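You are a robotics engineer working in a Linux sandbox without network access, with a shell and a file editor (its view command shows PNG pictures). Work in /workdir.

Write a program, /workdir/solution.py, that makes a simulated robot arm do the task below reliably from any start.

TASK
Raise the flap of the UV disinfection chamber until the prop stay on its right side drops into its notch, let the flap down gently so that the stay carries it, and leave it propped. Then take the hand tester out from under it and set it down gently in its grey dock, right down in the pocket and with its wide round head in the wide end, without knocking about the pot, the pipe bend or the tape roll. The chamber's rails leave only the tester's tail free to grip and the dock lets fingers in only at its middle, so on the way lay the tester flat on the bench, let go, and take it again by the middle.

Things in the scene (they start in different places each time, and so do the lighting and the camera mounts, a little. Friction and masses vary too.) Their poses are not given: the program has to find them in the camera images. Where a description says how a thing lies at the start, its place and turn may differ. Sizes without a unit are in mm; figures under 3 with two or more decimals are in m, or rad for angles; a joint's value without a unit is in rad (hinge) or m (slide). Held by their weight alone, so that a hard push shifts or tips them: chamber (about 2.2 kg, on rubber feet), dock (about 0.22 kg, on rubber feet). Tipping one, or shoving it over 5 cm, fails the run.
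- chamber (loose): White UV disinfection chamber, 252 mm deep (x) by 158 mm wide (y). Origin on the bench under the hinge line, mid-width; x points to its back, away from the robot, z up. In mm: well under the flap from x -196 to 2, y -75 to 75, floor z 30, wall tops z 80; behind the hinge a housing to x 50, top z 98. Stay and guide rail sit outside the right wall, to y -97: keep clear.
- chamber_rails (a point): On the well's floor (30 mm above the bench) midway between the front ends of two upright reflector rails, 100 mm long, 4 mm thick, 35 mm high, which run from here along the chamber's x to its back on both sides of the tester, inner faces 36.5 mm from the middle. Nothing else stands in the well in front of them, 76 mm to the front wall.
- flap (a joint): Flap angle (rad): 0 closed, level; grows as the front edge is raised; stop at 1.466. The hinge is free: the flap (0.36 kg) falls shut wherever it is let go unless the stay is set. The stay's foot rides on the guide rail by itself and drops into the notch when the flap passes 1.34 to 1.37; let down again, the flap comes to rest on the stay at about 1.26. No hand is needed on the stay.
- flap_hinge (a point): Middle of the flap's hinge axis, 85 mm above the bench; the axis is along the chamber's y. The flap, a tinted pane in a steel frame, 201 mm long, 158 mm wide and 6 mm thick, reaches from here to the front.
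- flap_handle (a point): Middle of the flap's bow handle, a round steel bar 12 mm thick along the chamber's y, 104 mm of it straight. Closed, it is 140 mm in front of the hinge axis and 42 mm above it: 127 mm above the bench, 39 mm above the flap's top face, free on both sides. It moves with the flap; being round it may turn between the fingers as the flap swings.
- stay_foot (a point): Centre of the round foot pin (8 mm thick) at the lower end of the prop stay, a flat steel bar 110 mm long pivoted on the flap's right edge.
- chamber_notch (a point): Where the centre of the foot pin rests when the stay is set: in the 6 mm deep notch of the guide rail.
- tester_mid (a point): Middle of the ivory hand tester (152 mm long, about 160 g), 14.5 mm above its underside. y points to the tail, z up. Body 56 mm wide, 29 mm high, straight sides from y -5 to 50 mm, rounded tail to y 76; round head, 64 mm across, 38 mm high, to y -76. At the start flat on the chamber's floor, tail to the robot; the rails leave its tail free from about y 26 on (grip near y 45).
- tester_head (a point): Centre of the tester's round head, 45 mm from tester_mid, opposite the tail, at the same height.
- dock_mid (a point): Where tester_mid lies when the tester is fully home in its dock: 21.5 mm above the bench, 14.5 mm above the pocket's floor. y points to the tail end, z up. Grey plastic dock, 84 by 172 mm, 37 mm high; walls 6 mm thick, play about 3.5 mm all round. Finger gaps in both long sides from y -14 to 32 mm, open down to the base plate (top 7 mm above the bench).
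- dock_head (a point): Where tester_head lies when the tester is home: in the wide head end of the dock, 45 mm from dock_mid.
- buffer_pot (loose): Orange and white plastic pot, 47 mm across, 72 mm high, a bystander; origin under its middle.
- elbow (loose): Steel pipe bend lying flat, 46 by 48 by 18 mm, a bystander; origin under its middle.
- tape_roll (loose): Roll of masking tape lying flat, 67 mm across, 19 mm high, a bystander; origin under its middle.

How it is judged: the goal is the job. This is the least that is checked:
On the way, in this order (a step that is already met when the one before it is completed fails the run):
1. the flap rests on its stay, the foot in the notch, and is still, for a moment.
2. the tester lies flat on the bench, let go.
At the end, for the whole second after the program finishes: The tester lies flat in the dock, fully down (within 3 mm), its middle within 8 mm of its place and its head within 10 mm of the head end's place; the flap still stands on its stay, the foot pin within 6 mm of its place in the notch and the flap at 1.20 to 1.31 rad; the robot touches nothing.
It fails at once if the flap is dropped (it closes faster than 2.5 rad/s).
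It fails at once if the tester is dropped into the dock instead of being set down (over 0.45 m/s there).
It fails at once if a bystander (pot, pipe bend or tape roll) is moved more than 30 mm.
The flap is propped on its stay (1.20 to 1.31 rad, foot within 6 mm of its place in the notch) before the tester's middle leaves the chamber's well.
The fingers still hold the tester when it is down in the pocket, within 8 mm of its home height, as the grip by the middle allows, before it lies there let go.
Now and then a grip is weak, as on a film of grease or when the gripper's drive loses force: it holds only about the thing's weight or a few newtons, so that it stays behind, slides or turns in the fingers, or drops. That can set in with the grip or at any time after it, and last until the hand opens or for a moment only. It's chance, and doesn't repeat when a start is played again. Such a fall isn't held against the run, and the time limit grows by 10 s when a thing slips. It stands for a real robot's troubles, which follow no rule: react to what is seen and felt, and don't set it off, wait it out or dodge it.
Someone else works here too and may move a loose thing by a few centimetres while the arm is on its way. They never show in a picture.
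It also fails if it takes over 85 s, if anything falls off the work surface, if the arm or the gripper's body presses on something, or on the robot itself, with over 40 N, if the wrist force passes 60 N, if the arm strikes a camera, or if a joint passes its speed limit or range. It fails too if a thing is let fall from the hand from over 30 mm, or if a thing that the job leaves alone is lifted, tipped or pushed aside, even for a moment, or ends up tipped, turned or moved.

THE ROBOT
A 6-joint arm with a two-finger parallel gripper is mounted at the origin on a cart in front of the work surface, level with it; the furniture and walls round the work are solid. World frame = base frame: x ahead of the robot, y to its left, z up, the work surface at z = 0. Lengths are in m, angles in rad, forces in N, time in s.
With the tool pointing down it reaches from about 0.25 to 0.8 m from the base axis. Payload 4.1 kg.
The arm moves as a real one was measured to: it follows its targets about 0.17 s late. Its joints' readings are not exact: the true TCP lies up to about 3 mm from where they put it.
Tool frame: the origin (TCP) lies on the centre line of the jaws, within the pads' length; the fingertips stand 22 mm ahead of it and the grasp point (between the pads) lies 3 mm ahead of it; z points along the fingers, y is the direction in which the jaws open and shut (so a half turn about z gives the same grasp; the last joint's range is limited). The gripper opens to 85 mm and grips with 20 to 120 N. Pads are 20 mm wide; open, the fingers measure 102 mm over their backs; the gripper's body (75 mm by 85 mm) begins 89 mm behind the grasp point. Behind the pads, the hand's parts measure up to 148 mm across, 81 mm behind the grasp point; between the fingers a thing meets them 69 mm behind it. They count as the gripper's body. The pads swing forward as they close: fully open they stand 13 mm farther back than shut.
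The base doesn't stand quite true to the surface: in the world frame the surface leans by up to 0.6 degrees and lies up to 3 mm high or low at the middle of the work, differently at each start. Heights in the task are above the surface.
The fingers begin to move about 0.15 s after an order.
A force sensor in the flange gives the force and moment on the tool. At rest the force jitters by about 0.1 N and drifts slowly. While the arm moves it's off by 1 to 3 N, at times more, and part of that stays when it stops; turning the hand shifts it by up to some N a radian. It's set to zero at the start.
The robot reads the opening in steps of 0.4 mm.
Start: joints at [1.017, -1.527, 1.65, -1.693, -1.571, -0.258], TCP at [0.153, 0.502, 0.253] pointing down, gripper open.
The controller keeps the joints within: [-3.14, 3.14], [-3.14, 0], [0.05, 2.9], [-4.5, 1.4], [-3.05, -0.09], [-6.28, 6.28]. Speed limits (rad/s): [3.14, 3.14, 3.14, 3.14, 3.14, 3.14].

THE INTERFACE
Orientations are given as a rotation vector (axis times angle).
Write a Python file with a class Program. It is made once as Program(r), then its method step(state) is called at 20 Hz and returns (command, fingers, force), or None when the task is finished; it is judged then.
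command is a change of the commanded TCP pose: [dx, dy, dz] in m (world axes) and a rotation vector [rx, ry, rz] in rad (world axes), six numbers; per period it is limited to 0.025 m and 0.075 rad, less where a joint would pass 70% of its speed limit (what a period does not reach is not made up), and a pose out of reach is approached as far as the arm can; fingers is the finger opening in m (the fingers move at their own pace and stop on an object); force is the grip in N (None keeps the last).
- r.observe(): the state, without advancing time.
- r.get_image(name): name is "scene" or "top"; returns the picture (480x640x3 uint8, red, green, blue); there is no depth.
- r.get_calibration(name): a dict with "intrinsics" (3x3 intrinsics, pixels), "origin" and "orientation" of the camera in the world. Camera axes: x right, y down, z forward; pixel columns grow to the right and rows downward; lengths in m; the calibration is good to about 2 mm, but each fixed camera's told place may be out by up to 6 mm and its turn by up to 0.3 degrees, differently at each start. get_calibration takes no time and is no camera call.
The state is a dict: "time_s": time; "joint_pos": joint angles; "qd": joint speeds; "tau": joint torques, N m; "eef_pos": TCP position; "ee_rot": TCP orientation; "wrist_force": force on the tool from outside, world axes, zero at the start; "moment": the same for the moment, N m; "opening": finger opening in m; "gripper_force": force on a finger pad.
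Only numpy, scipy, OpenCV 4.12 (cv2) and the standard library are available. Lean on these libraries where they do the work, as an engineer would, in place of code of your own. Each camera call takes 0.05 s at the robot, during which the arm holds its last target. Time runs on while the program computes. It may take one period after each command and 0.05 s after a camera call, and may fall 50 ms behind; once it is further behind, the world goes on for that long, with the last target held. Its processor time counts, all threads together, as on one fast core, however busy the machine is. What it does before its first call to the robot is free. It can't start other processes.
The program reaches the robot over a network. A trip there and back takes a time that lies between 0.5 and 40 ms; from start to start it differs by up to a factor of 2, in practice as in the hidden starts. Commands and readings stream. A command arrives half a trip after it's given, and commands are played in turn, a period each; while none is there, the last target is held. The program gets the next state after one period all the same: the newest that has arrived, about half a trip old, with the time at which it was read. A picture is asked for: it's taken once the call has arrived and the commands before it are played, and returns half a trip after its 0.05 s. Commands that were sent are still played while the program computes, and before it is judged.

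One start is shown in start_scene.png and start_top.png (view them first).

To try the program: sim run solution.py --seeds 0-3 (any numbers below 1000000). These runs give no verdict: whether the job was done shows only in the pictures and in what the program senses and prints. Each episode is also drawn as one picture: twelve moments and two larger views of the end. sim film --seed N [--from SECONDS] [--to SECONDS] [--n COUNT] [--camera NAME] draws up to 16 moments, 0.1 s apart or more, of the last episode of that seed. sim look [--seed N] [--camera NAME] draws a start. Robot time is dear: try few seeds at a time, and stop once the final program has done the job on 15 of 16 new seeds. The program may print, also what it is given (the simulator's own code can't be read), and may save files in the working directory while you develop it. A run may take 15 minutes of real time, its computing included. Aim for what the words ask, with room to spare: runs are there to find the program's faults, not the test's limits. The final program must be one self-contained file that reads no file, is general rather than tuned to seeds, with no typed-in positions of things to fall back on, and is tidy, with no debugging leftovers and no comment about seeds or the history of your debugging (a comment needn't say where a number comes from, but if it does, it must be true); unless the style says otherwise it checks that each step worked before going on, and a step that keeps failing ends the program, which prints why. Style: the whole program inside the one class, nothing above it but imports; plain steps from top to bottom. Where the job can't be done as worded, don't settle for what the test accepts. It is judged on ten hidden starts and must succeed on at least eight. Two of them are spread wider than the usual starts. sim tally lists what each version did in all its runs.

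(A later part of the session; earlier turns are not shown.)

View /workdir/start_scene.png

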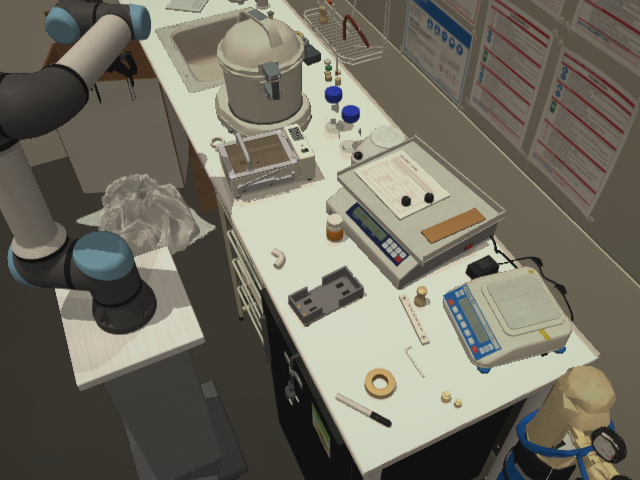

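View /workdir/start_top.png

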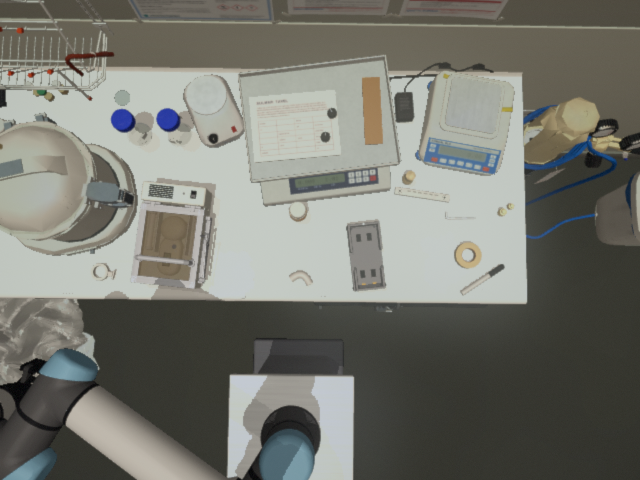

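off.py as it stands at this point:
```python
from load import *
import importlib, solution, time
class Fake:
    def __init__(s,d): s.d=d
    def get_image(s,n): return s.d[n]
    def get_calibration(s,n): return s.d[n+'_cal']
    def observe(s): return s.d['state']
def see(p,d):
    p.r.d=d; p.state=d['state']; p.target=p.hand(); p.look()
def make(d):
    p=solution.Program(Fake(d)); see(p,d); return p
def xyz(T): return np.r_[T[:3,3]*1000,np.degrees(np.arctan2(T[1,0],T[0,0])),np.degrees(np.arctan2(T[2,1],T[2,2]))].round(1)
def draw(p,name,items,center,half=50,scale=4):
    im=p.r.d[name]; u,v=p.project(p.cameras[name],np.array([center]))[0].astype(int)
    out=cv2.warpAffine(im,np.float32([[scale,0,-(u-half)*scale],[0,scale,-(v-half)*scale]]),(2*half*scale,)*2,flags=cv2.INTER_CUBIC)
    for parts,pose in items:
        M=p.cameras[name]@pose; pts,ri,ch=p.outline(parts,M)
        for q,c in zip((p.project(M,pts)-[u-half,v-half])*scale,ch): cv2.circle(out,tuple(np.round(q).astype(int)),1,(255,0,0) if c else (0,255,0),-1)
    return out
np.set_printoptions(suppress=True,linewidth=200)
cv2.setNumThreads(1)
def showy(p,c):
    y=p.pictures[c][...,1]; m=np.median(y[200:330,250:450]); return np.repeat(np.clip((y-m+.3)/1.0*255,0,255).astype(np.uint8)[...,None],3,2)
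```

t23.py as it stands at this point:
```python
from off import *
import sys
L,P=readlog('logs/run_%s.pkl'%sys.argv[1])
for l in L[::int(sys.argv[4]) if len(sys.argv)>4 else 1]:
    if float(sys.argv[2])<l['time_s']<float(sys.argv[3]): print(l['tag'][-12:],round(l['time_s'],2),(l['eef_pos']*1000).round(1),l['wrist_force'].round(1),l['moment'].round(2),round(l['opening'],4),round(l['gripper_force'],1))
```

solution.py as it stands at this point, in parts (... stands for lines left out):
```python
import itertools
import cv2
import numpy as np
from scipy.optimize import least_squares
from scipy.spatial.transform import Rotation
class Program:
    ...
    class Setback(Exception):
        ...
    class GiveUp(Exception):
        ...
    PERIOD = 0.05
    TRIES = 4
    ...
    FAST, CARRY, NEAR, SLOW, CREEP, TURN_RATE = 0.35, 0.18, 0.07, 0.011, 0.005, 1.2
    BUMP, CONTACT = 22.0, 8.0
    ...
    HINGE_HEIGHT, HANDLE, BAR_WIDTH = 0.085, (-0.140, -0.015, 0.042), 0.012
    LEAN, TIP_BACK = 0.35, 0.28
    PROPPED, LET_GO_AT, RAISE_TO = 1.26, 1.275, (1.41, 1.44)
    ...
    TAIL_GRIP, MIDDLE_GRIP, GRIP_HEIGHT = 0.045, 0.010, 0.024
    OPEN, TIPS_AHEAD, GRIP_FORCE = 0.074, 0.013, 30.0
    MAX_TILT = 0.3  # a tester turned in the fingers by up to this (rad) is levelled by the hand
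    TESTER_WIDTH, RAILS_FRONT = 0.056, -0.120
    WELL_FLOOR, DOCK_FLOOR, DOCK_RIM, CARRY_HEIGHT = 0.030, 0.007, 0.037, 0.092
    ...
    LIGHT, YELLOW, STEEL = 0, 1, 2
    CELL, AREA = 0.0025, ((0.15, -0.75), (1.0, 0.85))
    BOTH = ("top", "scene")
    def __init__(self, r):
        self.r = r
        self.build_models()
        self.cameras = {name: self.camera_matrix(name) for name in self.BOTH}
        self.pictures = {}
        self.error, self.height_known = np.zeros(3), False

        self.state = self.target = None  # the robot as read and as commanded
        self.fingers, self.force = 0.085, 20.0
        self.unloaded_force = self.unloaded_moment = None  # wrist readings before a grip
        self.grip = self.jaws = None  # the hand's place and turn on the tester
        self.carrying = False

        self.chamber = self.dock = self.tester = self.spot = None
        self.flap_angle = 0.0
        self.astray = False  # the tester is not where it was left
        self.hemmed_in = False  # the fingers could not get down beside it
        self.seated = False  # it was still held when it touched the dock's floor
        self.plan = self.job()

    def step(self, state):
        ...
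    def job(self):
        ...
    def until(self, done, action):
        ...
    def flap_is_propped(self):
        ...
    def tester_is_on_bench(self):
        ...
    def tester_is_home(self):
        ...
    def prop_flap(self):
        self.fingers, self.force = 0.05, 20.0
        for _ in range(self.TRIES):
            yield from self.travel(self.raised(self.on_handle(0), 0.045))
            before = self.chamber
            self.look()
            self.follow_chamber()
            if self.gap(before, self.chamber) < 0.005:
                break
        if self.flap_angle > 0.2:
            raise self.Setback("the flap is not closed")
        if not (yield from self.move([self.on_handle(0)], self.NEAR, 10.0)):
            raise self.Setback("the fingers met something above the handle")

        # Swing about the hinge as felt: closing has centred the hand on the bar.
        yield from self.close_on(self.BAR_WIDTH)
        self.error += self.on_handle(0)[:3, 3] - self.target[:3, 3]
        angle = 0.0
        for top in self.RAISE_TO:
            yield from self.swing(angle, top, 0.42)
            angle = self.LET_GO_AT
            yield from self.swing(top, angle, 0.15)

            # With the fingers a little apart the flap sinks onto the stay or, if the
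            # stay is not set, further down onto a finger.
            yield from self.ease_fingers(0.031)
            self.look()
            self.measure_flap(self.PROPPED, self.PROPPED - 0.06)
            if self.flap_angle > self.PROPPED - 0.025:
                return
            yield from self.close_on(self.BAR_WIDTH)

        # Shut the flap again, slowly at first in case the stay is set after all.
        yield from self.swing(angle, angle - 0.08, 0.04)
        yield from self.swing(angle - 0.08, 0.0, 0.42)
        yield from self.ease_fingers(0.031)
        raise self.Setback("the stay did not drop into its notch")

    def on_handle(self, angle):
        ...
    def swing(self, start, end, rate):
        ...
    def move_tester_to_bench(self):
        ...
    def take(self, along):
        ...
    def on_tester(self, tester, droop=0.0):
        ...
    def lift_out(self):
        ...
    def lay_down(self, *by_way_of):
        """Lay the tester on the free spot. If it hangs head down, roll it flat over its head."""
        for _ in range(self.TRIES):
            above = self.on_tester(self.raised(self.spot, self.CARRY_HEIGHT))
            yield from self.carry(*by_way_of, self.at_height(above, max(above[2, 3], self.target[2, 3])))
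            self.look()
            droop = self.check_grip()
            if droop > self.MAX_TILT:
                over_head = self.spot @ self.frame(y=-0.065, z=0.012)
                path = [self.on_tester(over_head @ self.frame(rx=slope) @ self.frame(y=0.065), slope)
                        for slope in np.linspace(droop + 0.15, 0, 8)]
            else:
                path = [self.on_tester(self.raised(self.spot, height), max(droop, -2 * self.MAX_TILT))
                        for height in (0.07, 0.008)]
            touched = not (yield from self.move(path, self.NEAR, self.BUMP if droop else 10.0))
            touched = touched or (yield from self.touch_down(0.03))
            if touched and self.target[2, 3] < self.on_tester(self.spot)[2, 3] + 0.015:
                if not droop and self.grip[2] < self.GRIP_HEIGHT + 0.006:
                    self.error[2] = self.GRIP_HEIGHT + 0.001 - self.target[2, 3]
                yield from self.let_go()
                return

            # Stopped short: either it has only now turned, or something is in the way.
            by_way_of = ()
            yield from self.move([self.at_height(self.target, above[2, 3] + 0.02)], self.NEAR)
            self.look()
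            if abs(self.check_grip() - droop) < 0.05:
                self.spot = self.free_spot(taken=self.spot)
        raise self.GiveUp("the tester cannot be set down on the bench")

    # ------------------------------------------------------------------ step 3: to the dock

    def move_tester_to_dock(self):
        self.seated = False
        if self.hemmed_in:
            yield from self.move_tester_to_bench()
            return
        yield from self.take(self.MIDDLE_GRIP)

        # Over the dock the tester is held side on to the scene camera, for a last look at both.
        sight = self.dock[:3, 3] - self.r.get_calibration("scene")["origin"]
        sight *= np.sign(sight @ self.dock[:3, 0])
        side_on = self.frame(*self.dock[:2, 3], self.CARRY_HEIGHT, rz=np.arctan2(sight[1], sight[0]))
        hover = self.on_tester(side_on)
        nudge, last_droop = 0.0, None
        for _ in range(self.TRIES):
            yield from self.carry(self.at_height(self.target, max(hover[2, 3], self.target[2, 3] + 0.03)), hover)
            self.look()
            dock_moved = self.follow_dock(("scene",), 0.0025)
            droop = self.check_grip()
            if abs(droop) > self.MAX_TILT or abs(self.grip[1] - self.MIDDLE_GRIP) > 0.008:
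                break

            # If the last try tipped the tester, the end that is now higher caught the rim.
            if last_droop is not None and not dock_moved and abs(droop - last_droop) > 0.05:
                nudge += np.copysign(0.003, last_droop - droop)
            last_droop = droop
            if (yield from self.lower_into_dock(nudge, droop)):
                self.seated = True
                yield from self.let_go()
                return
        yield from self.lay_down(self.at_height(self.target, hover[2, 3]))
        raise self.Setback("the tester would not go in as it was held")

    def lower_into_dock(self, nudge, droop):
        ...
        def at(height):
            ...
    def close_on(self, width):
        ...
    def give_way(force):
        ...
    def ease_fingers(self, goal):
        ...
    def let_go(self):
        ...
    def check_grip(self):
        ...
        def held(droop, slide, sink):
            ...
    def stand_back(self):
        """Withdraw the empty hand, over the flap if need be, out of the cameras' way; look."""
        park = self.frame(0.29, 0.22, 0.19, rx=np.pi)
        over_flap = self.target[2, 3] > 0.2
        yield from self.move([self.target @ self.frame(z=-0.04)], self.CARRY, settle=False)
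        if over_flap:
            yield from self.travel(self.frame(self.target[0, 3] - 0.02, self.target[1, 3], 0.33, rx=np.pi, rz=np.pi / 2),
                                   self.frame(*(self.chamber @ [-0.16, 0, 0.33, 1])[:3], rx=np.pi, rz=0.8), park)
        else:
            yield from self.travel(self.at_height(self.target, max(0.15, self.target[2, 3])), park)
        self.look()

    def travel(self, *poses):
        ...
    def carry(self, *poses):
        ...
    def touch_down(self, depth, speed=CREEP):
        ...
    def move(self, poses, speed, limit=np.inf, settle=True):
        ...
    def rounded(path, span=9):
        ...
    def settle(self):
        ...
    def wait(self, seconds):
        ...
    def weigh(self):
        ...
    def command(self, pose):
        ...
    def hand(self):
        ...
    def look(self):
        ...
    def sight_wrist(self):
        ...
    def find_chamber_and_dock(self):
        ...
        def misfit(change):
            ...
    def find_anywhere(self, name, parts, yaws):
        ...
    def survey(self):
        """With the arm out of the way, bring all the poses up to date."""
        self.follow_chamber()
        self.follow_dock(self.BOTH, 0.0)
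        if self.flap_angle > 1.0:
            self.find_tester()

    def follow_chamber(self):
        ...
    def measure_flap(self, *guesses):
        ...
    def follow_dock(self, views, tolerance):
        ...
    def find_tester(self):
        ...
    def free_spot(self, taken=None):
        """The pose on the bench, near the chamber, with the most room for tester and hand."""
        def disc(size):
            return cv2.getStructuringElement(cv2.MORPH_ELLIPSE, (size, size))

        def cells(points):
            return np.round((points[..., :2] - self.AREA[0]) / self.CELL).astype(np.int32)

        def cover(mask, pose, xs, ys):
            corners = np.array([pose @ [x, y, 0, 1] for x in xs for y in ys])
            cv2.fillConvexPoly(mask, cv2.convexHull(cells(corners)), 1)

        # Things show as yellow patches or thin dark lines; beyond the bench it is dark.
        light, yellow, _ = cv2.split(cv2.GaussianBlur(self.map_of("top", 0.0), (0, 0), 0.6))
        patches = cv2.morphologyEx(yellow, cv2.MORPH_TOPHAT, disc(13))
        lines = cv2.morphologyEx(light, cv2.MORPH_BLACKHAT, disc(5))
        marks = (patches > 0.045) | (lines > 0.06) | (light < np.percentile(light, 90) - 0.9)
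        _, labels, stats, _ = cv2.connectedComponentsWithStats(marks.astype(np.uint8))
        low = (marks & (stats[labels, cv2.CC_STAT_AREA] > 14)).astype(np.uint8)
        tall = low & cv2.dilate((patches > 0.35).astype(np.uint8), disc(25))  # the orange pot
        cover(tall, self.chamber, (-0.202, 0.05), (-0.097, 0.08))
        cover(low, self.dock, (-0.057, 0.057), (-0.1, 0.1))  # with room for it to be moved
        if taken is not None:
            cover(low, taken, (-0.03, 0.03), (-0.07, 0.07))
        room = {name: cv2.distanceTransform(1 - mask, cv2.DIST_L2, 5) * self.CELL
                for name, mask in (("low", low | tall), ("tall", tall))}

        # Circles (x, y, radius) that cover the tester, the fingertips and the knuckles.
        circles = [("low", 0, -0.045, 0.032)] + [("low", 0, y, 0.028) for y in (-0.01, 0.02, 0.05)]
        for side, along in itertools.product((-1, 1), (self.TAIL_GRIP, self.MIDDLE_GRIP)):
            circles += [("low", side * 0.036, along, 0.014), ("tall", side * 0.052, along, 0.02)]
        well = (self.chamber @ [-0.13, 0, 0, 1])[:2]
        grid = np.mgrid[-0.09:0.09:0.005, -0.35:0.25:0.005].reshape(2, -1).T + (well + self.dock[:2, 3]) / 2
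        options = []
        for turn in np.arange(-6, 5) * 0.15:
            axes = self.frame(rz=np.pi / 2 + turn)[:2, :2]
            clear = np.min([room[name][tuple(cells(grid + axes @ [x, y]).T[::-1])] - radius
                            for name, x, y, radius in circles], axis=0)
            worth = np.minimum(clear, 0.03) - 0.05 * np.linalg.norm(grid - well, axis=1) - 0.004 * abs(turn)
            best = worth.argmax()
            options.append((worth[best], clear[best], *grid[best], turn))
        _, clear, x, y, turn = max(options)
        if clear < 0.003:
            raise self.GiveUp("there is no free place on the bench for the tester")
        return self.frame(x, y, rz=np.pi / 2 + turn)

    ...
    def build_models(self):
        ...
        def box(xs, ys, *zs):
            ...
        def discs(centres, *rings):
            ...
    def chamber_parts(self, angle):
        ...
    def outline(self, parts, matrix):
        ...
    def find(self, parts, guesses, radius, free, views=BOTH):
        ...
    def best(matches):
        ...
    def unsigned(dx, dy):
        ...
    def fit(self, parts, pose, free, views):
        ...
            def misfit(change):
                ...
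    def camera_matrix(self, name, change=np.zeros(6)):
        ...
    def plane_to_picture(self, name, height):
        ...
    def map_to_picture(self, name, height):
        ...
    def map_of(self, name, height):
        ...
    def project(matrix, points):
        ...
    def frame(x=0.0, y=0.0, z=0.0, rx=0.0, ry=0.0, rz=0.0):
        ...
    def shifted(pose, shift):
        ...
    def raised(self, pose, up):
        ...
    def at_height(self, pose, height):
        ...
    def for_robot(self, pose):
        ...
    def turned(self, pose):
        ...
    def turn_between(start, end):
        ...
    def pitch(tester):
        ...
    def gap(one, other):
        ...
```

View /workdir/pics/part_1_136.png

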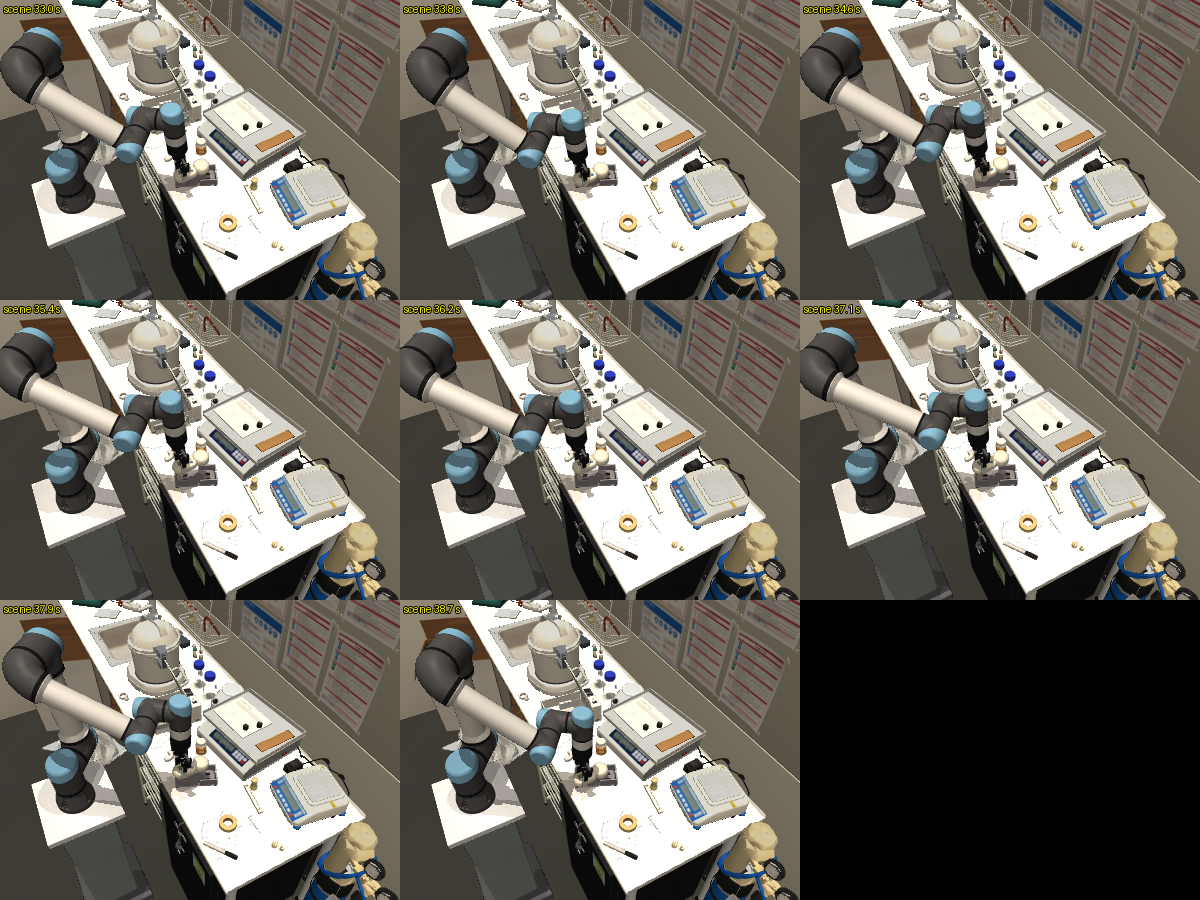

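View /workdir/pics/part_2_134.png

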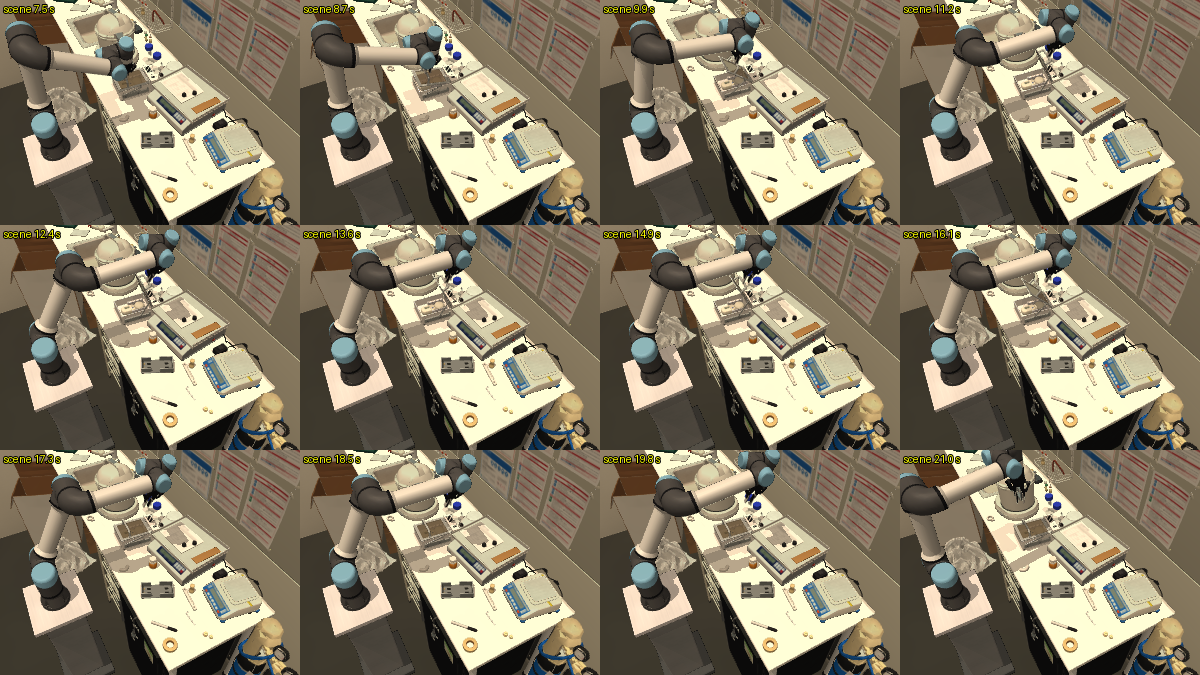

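```bash
cd /workdir && cat > t31.py <<'EOF'
import pickle,glob,numpy as np
def recs(fn):
    f=open(fn,'rb'); out=[]
    while True:
        try: out.append(pickle.load(f))
        except Exception: return out
for fn in sorted(glob.glob('logs/run*.pkl'))+sorted(glob.glob('keep/run*.pkl')):
    R=[d for d in recs(fn) if 'top' not in d and d['tag'].endswith('swing')]
    o=np.array([d['opening'] for d in R])*1000; g=np.array([d['gripper_force'] for d in R]); F=np.array([np.linalg.norm(d['wrist_force']) for d in R])
    print(fn,len(R),'open %.1f..%.1f'%(o.min(),o.max()),'pad %.1f..%.1f'%(g.min(),g.max()),'F %.1f'%F.max())
EOF
python3 t31.py; python3 t23.py 0.3701 19 24 3
```

```text
logs/run_0.3688.pkl 146 open 10.3..10.3 pad 19.4..20.3 F 16.5
logs/run_0.3701.pkl 197 open 10.3..10.3 pad 19.5..20.2 F 17.9
logs/run_0.3707.pkl 119 open 10.3..10.3 pad 19.4..20.0 F 16.1
logs/run_0.3710.pkl 113 open 10.3..10.3 pad 19.5..20.3 F 15.5
logs/run_0.3758.pkl 115 open 10.3..10.7 pad 19.4..20.0 F 16.8
logs/run_0.3766.pkl 112 open 10.3..10.3 pad 19.5..20.4 F 18.9
logs/run_0.3794.pkl 113 open 10.3..10.3 pad 19.5..20.2 F 11.6
logs/run_0.3827.pkl 119 open 10.3..10.3 pad 19.4..20.0 F 14.0
logs/run_0.3828.pkl 119 open 10.3..10.3 pad 19.4..20.0 F 10.7
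logs/run_0.3863.pkl 116 open 10.3..10.3 pad 19.5..20.2 F 18.3
logs/run_0.3908.pkl 114 open 10.3..10.7 pad 19.4..20.0 F 16.3
logs/run_0.3936.pkl 113 open 10.3..10.7 pad 19.4..20.0 F 16.6
logs/run_0.3937.pkl 118 open 10.3..10.7 pad 19.4..20.2 F 17.8
logs/run_0.3953.pkl 120 open 10.3..10.3 pad 19.5..19.9 F 14.1
logs/run_0.3980.pkl 119 open 10.3..10.7 pad 19.5..20.0 F 14.0
logs/run_0.3994.pkl 116 open 10.3..10.7 pad 19.4..20.0 F 20.2
logs/run_0.4044.pkl 119 open 10.3..10.3 pad 19.5..19.9 F 12.3
logs/run_0.4072.pkl 115 open 10.3..10.7 pad 19.3..20.7 F 16.2
logs/run_0.4075.pkl 109 open 10.7..12.7 pad 0.1..19.5 F 11.8
logs/run_0.4094.pkl 119 open 10.3..10.7 pad 19.4..19.9 F 11.8
logs/run_0.4106.pkl 119 open 10.3..10.3 pad 19.5..20.3 F 10.3
logs/run_0.4123.pkl 246 open 9.1..24.2 pad 0.0..24.4 F 42.7
keep/run_0.3701.pkl 116 open 10.3..10.3 pad 19.5..20.0 F 17.7
keep/run_0.3936.pkl 113 open 10.3..10.7 pad 19.4..19.9 F 16.6
keep/run_0.3980.pkl 118 open 10.3..10.7 pad 19.5..19.9 F 14.2
ease_fingers 19.07 [612.3 236.3 239.1] [-1.2  1.9  0.7] [-0.59 -0.48 -0.05] 0.0285 0.0
ose_on/weigh 19.22 [612.2 236.4 239. ] [-1.5  2.   0.7] [-0.59 -0.48 -0.04] 0.0309 0.0
ose_on/weigh 19.49 [612.2 236.4 239.1] [-1.5  2.   0.8] [-0.59 -0.47 -0.06] 0.0309 0.0
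_on/close_on 19.64 [612.2 236.3 239. ] [-1.4  2.   0.7] [-0.6  -0.48 -0.04] 0.0309 0.0
_on/close_on 19.79 [612.2 236.4 239.1] [-1.5  2.   0.7] [-0.59 -0.47 -0.05] 0.0285 0.0
_on/close_on 19.94 [612.2 236.4 239.1] [-1.5  2.   0.5] [-0.59 -0.48 -0.04] 0.021 0.0
_on/close_on 20.09 [612.2 236.4 239.1] [-1.2  2.1  0.7] [-0.59 -0.49 -0.06] 0.0143 0.0
_on/close_on 20.24 [612.2 236.4 239.2] [-2.3  1.9  2. ] [-0.57 -0.18 -0.  ] 0.0115 5.9
_on/close_on 20.39 [612.2 236.3 239.2] [-2.3  1.6  2.6] [-0.55 -0.09 -0.01] 0.0103 19.9
_on/close_on 20.54 [612.2 236.3 239.2] [-2.3  1.5  2.7] [-0.56 -0.09 -0.01] 0.0103 19.9
_on/close_on 20.69 [612.2 236.4 239.2] [-2.3  1.6  2.6] [-0.56 -0.09 -0.01] 0.0103 19.9
swing 20.84 [612.2 236.3 239.2] [-2.4  1.5  2.5] [-0.56 -0.08  0.  ] 0.0103 19.9
swing 20.99 [612.2 236.4 239.3] [-2.4  1.7  2.7] [-0.55 -0.1  -0.01] 0.0103 19.9
swing 21.14 [612.1 236.4 239.3] [-2.   1.5  2.6] [-0.55 -0.17 -0.04] 0.0103 19.9
swing 21.29 [611.6 236.4 239.2] [-1.8  1.8  2.7] [-0.55 -0.21 -0.04] 0.0103 19.9
swing 21.44 [610.9 236.3 239.2] [-1.9  1.6  2.7] [-0.56 -0.28 -0.06] 0.0103 19.9
swing 21.59 [610.1 236.3 239.2] [-1.7  1.6  2.3] [-0.55 -0.35 -0.09] 0.0103 19.9
swing 21.74 [609.3 236.2 239.2] [-0.9  1.5  2.3] [-0.55 -0.52 -0.14] 0.0103 19.9
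swing 21.89 [608.6 236.2 239.2] [0.8 2.2 2.1] [-0.5  -1.03 -0.33] 0.0103 19.9
swing 22.04 [607.9 236.2 239.1] [2.6 2.2 1.4] [-0.43 -1.61 -0.56] 0.0103 19.9
ease_fingers 22.19 [607.3 236.2 239.2] [5.2 2.9 1.4] [-0.36 -2.23 -0.8 ] 0.0103 19.9
ease_fingers 22.34 [606.9 236.1 239.2] [3.6 2.3 2.5] [-0.37 -1.59 -0.52] 0.0123 2.0
ease_fingers 22.49 [606.3 236.1 238.9] [-1.   2.1  1. ] [-0.61 -0.47 -0.04] 0.0194 0.0
ease_fingers 22.64 [606.3 236.1 238.9] [-1.2  2.2  1. ] [-0.6  -0.47 -0.05] 0.0261 0.0
ease_fingers 22.79 [606.2 236.2 238.9] [-1.2  2.3  0.9] [-0.6  -0.47 -0.05] 0.0309 0.0
stand_back 22.94 [606.3 236.1 238.9] [-1.1  2.1  1. ] [-0.6  -0.48 -0.05] 0.0309 0.0
stand_back 23.09 [606.6 235.6 240.2] [-1.2  2.4  0.8] [-0.62 -0.48 -0.05] 0.0309 0.0
stand_back 23.24 [609.  232.7 248.2] [-1.4  2.   0.7] [-0.59 -0.48 -0.05] 0.0309 0.0
stand_back 23.39 [613.5 227.5 262.3] [-1.5  1.9  0.6] [-0.59 -0.47 -0.05] 0.0309 0.0
_back/travel 23.54 [616.3 224.  271.7] [-1.3  1.7  1.6] [-0.6  -0.49 -0.06] 0.0309 0.0
_back/travel 23.69 [616.9 223.  274.7] [-1.2  1.5  0.4] [-0.63 -0.51 -0.04] 0.0309 0.0
_back/travel 23.84 [615.1 222.5 280. ] [-1.3  1.   0.2] [-0.63 -0.53 -0.07] 0.0309 0.0
_back/travel 23.99 [609.5 222.6 294.3] [-1.4  1.3 -0.2] [-0.42 -0.38 -0.04] 0.0309 0.0
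```

```bash
cd /workdir && python3 t23.py 0.4075 5 15 4
```

```text
ose_on/weigh 5.17 [440.3 290.7 128.9] [ 0.5 -2.1 -0.1] [-0.6   0.01  0.02] 0.0499 0.0
_on/close_on 5.38 [440.4 290.7 128.9] [ 0.5 -2.2 -0. ] [-0.61  0.01  0.01] 0.0499 0.0
_on/close_on 5.58 [440.4 290.7 128.9] [ 0.6 -2.2 -0. ] [-0.6   0.01  0.01] 0.0451 0.0
_on/close_on 5.78 [440.4 290.7 128.9] [ 0.4 -2.1  0.1] [-0.6   0.    0.02] 0.0352 0.0
_on/close_on 5.97 [440.4 290.7 128.9] [ 0.1 -2.3 -0.1] [-0.6   0.01  0.01] 0.0249 0.0
_on/close_on 6.17 [440.4 290.7 128.9] [-1.  -2.2  0.6] [-0.61  0.37  0.14] 0.015 0.7
_on/close_on 6.38 [439.3 290.9 128.7] [-16.2  -7.   11.1] [-0.85  4.49  1.61] 0.0115 8.2
_on/close_on 6.58 [439.  290.8 129. ] [-4.9 -1.6 -1.5] [-0.55  1.51  0.52] 0.0107 19.4
_on/close_on 6.78 [438.8 290.7 129.3] [ 1.2  0.5 -3.8] [-0.16 -0.11 -0.08] 0.0107 19.4
swing 6.97 [438.8 290.7 129.4] [ 1.4  0.8 -3.6] [-0.11 -0.25 -0.11] 0.0107 19.4
swing 7.17 [438.8 290.8 129.4] [ 1.2  0.4 -3.6] [-0.21 -0.15 -0.07] 0.0107 19.4
swing 7.38 [439.9 290.7 132.9] [ 1.1 -0.7 -4.4] [-0.49 -0.08 -0.07] 0.0107 19.4
swing 7.58 [443.3 290.6 142. ] [-2.1 -1.8 -3.7] [-0.68  0.69  0.2 ] 0.0107 19.5
swing 7.78 [448.1 290.4 152.7] [-3.8 -2.4 -1.6] [-0.77  1.35  0.48] 0.0107 19.5
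swing 7.97 [454.1 290.2 163.4] [-2.2 -2.7 -1.7] [-0.74  0.55  0.24] 0.0127 1.2
swing 8.18 [461.  289.9 173.6] [-4.6 -2.9  0.1] [-0.74  1.24  0.51] 0.0127 2.5
swing 8.38 [468.4 289.7 183.2] [-6.6 -3.5  2.4] [-0.75  1.83  0.75] 0.0127 3.6
swing 8.57 [476.7 289.4 192.3] [-7.9 -4.3  4.8] [-0.73  2.31  0.94] 0.0127 4.5
swing 8.78 [485.9 289.1 200.9] [-8.3 -4.7  6.9] [-0.62  2.46  1.  ] 0.0127 4.9
swing 8.97 [495.7 288.7 208.8] [-7.7 -4.4  7.1] [-0.42  2.26  0.91] 0.0127 4.5
swing 9.18 [506.1 288.3 215.8] [-6.3 -3.8  7.2] [-0.3   1.93  0.78] 0.0127 4.0
swing 9.38 [517.1 287.9 221.9] [-3.6 -2.7  4.5] [-0.24  1.18  0.5 ] 0.0127 2.7
swing 9.57 [528.4 287.4 226.8] [-1.8 -2.3  3.7] [-0.29  0.67  0.34] 0.0127 1.9
swing 9.78 [540.1 287.  230.7] [-1.1 -2.1  3.3] [-0.33  0.48  0.27] 0.0127 1.5
swing 9.97 [552.  286.5 233.6] [-0.4 -2.3  2.4] [-0.44  0.18  0.2 ] 0.0127 1.1
swing 10.18 [564.1 286.  235.4] [ 0.3 -2.   1.4] [-0.47  0.01  0.16] 0.0127 0.8
swing 10.38 [576.1 285.6 236.2] [ 0.2 -2.5  1.6] [-0.54 -0.1   0.13] 0.0127 0.6
swing 10.57 [588.  285.1 236. ] [ 1.  -2.5  1.4] [-0.55 -0.2   0.12] 0.0127 0.5
swing 10.78 [596.4 284.8 235.2] [ 1.4 -2.1  0.2] [-0.57 -0.33  0.07] 0.0127 0.3
swing 10.97 [598.6 284.7 235. ] [ 1.3 -2.1  0.7] [-0.59 -0.31  0.1 ] 0.0127 0.3
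swing 11.18 [598.8 284.7 235. ] [ 1.5 -2.   0.6] [-0.59 -0.34  0.08] 0.0127 0.2
swing 11.38 [597.5 284.8 235.2] [ 1.6 -2.1  0.3] [-0.56 -0.37  0.08] 0.0127 0.2
swing 11.57 [594.1 284.9 235.5] [ 1.3 -2.4  0.2] [-0.63 -0.35  0.09] 0.0127 0.2
swing 11.78 [590.1 285.  235.8] [ 1.4 -2.3  0.2] [-0.64 -0.34  0.09] 0.0127 0.2
swing 11.97 [585.9 285.1 236.1] [ 1.6 -2.6 -0.2] [-0.64 -0.32  0.12] 0.0127 0.2
swing 12.18 [582.  285.3 236.3] [ 1.4 -2.3  0.3] [-0.65 -0.3   0.13] 0.0127 0.3
swing 12.38 [579.7 285.4 236.2] [ 0.9 -2.2  0.1] [-0.64 -0.29  0.12] 0.0127 0.3
ease_fingers 12.57 [579.2 285.4 236.2] [ 1.2 -2.2  0.2] [-0.63 -0.29  0.12] 0.0127 0.3
ease_fingers 12.78 [579.2 285.4 236.2] [ 1.9 -2.1  0.2] [-0.63 -0.46  0.06] 0.0186 0.0
ease_fingers 12.97 [579.2 285.4 236.2] [ 1.7 -2.2  0.4] [-0.62 -0.45  0.06] 0.0269 0.0
stand_back 13.18 [579.2 285.4 236.2] [ 1.8 -2.1  0.5] [-0.64 -0.44  0.05] 0.0309 0.0
stand_back 13.8 [579.4 285.2 236.7] [ 1.6 -2.2  0.2] [-0.63 -0.46  0.06] 0.0309 0.0
stand_back 14.0 [581.7 281.8 245.5] [ 1.6 -2.1 -0. ] [-0.62 -0.44  0.06] 0.0309 0.0
stand_back 14.2 [586.9 274.7 263.7] [ 1.8 -2.1  0.1] [-0.61 -0.44  0.06] 0.0309 0.0
_back/travel 14.4 [588.8 271.8 271.3] [ 2.  -2.2  0.1] [-0.63 -0.46  0.06] 0.0309 0.0
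_back/travel 14.6 [587.1 272.5 277.6] [ 3.2 -3.5 -1.5] [-0.66 -0.5   0.06] 0.0309 0.0
_back/travel 14.8 [578.9 278.  298.7] [ 1.5 -1.6 -0.1] [-0.34 -0.3   0.03] 0.0309 0.0
```

```bash
cd /workdir && python3 - <<'EOF'
s=open('solution.py').read()
def rep(a,b):
    global s
    assert s.count(a)==1,a
    s=s.replace(a,b)
rep('''            droop = self.check_grip()
            if droop > self.MAX_TILT:
                over_head = self.spot @ self.frame(y=-0.065, z=0.012)
''','''            droop, limit = self.check_grip(), 10.0
            if droop > self.MAX_TILT:
                over_head, limit = self.spot @ self.frame(y=-0.065, z=0.012), self.BUMP
''')
rep("self.move(path, self.NEAR, self.BUMP if droop else 10.0))","self.move(path, self.NEAR, limit))")
rep('''            # Stopped short: either it has only now turned, or something is in the way.
            by_way_of = ()
            yield from self.move([self.at_height(self.target, above[2, 3] + 0.02)], self.NEAR)
            self.look()
            if abs(self.check_grip() - droop) < 0.05:
                self.spot = self.free_spot(taken=self.spot)
''','''            # Stopped short: something may have been put in the way, so try another place.
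            yield from self.move([self.at_height(self.target, above[2, 3] + 0.02)], self.NEAR)
            self.spot, by_way_of = self.free_spot(taken=self.spot), ()
''')
rep('''        self.follow_chamber()
        self.follow_dock(self.BOTH, 0.0)
''','''        self.bench_map = self.map_of("top", 0.0)
        self.follow_chamber()
        self.follow_dock(self.BOTH, 0.0)
''')
rep('cv2.GaussianBlur(self.map_of("top", 0.0), (0, 0), 0.6)','cv2.GaussianBlur(self.bench_map, (0, 0), 0.6)')
rep("        self.pictures = {}\n","        self.pictures, self.bench_map = {}, None\n")
rep('''            yield from self.travel(self.frame(self.target[0, 3] - 0.02, self.target[1, 3], 0.33, rx=np.pi, rz=np.pi / 2),
                                   self.frame(*(self.chamber @ [-0.16, 0, 0.33, 1])[:3], rx=np.pi, rz=0.8), park)
''','''            x, y = self.target[:2, 3]
            in_front = self.chamber @ [-0.16, 0, 0.33, 1]
            yield from self.travel(self.frame(x - 0.02, y, 0.33, rx=np.pi, rz=np.pi / 2),
                                   self.frame(*in_front[:3], rx=np.pi, rz=0.8), park)
''')
open('solution.py','w').write(s)
EOF
awk 'length>110{print FILENAME":"NR": "length}' solution.py
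cat > t32.py <<'EOF'
from off import *
def recs(fn):
    f=open(fn,'rb'); out=[]
    while True:
        try: out.append(pickle.load(f))
        except Exception: return out
ims=[]
for key in ('0.4044','0.4072','0.4123','0.3701'):
    L=[d for d in recs('logs/run_%s.pkl'%key) if 'top' in d]
    p=make(L[0]); p.find_chamber_and_dock()
    for i,d in enumerate(L):
        if 'carry' not in d['tag'] or 'lay_down' not in d['tag']: continue
        see(p,d); p.error=d['error']; p.grip=np.array([0,.045,.024])
        p.jaws=p.frame(rx=np.pi,rz=np.pi/2)
        level=p.shifted(p.hand(),p.error)@np.linalg.inv(p.jaws)
        if level[0,1]>0: p.jaws=p.frame(rx=np.pi,rz=-np.pi/2); level=p.shifted(p.hand(),p.error)@np.linalg.inv(p.jaws)
        nom=level@p.frame(*-p.grip-[0,0,.002])
        seen,q=p.fit(p.tester_parts,nom,'y z rx',('scene',)); print(key,q,xyz(np.linalg.inv(nom)@seen), p.check_grip(),p.grip)
        ims.append(draw(p,'scene',[(p.tester_parts,seen)],nom[:3,3],55,4))
save('a',grid(ims,4))
EOF
python3 t32.py
```

View /workdir/pics/a.png

```text
solution.py:294: 113
solution.py:319: 111
solution.py:367: 119
solution.py:533: 112
solution.py:643: 112
solution.py:655: 113
solution.py:689: 113
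solution.py:773: 112
solution.py:787: 114
0.4044 0.7290322580645161 [ 0.  -1.9 -7.4 -0.  -0.2] 0.0 [0.         0.04678345 0.03355196]
0.4072 0.21935483870967742 [ 0.  -1.1 -2.5 -0.   3.1] 0.5702593694993376 [0.         0.05504229 0.02463915]
0.4123 0.7295081967213115 [-0.  -0.9 -2.2 -0.   2.6] 0.04562510740513539 [0.         0.04716009 0.02603366]
0.3701 0.7295081967213115 [-0.  -0.7  0.5 -0.   1.9] 0.0 [0.         0.04650767 0.024     ]
```

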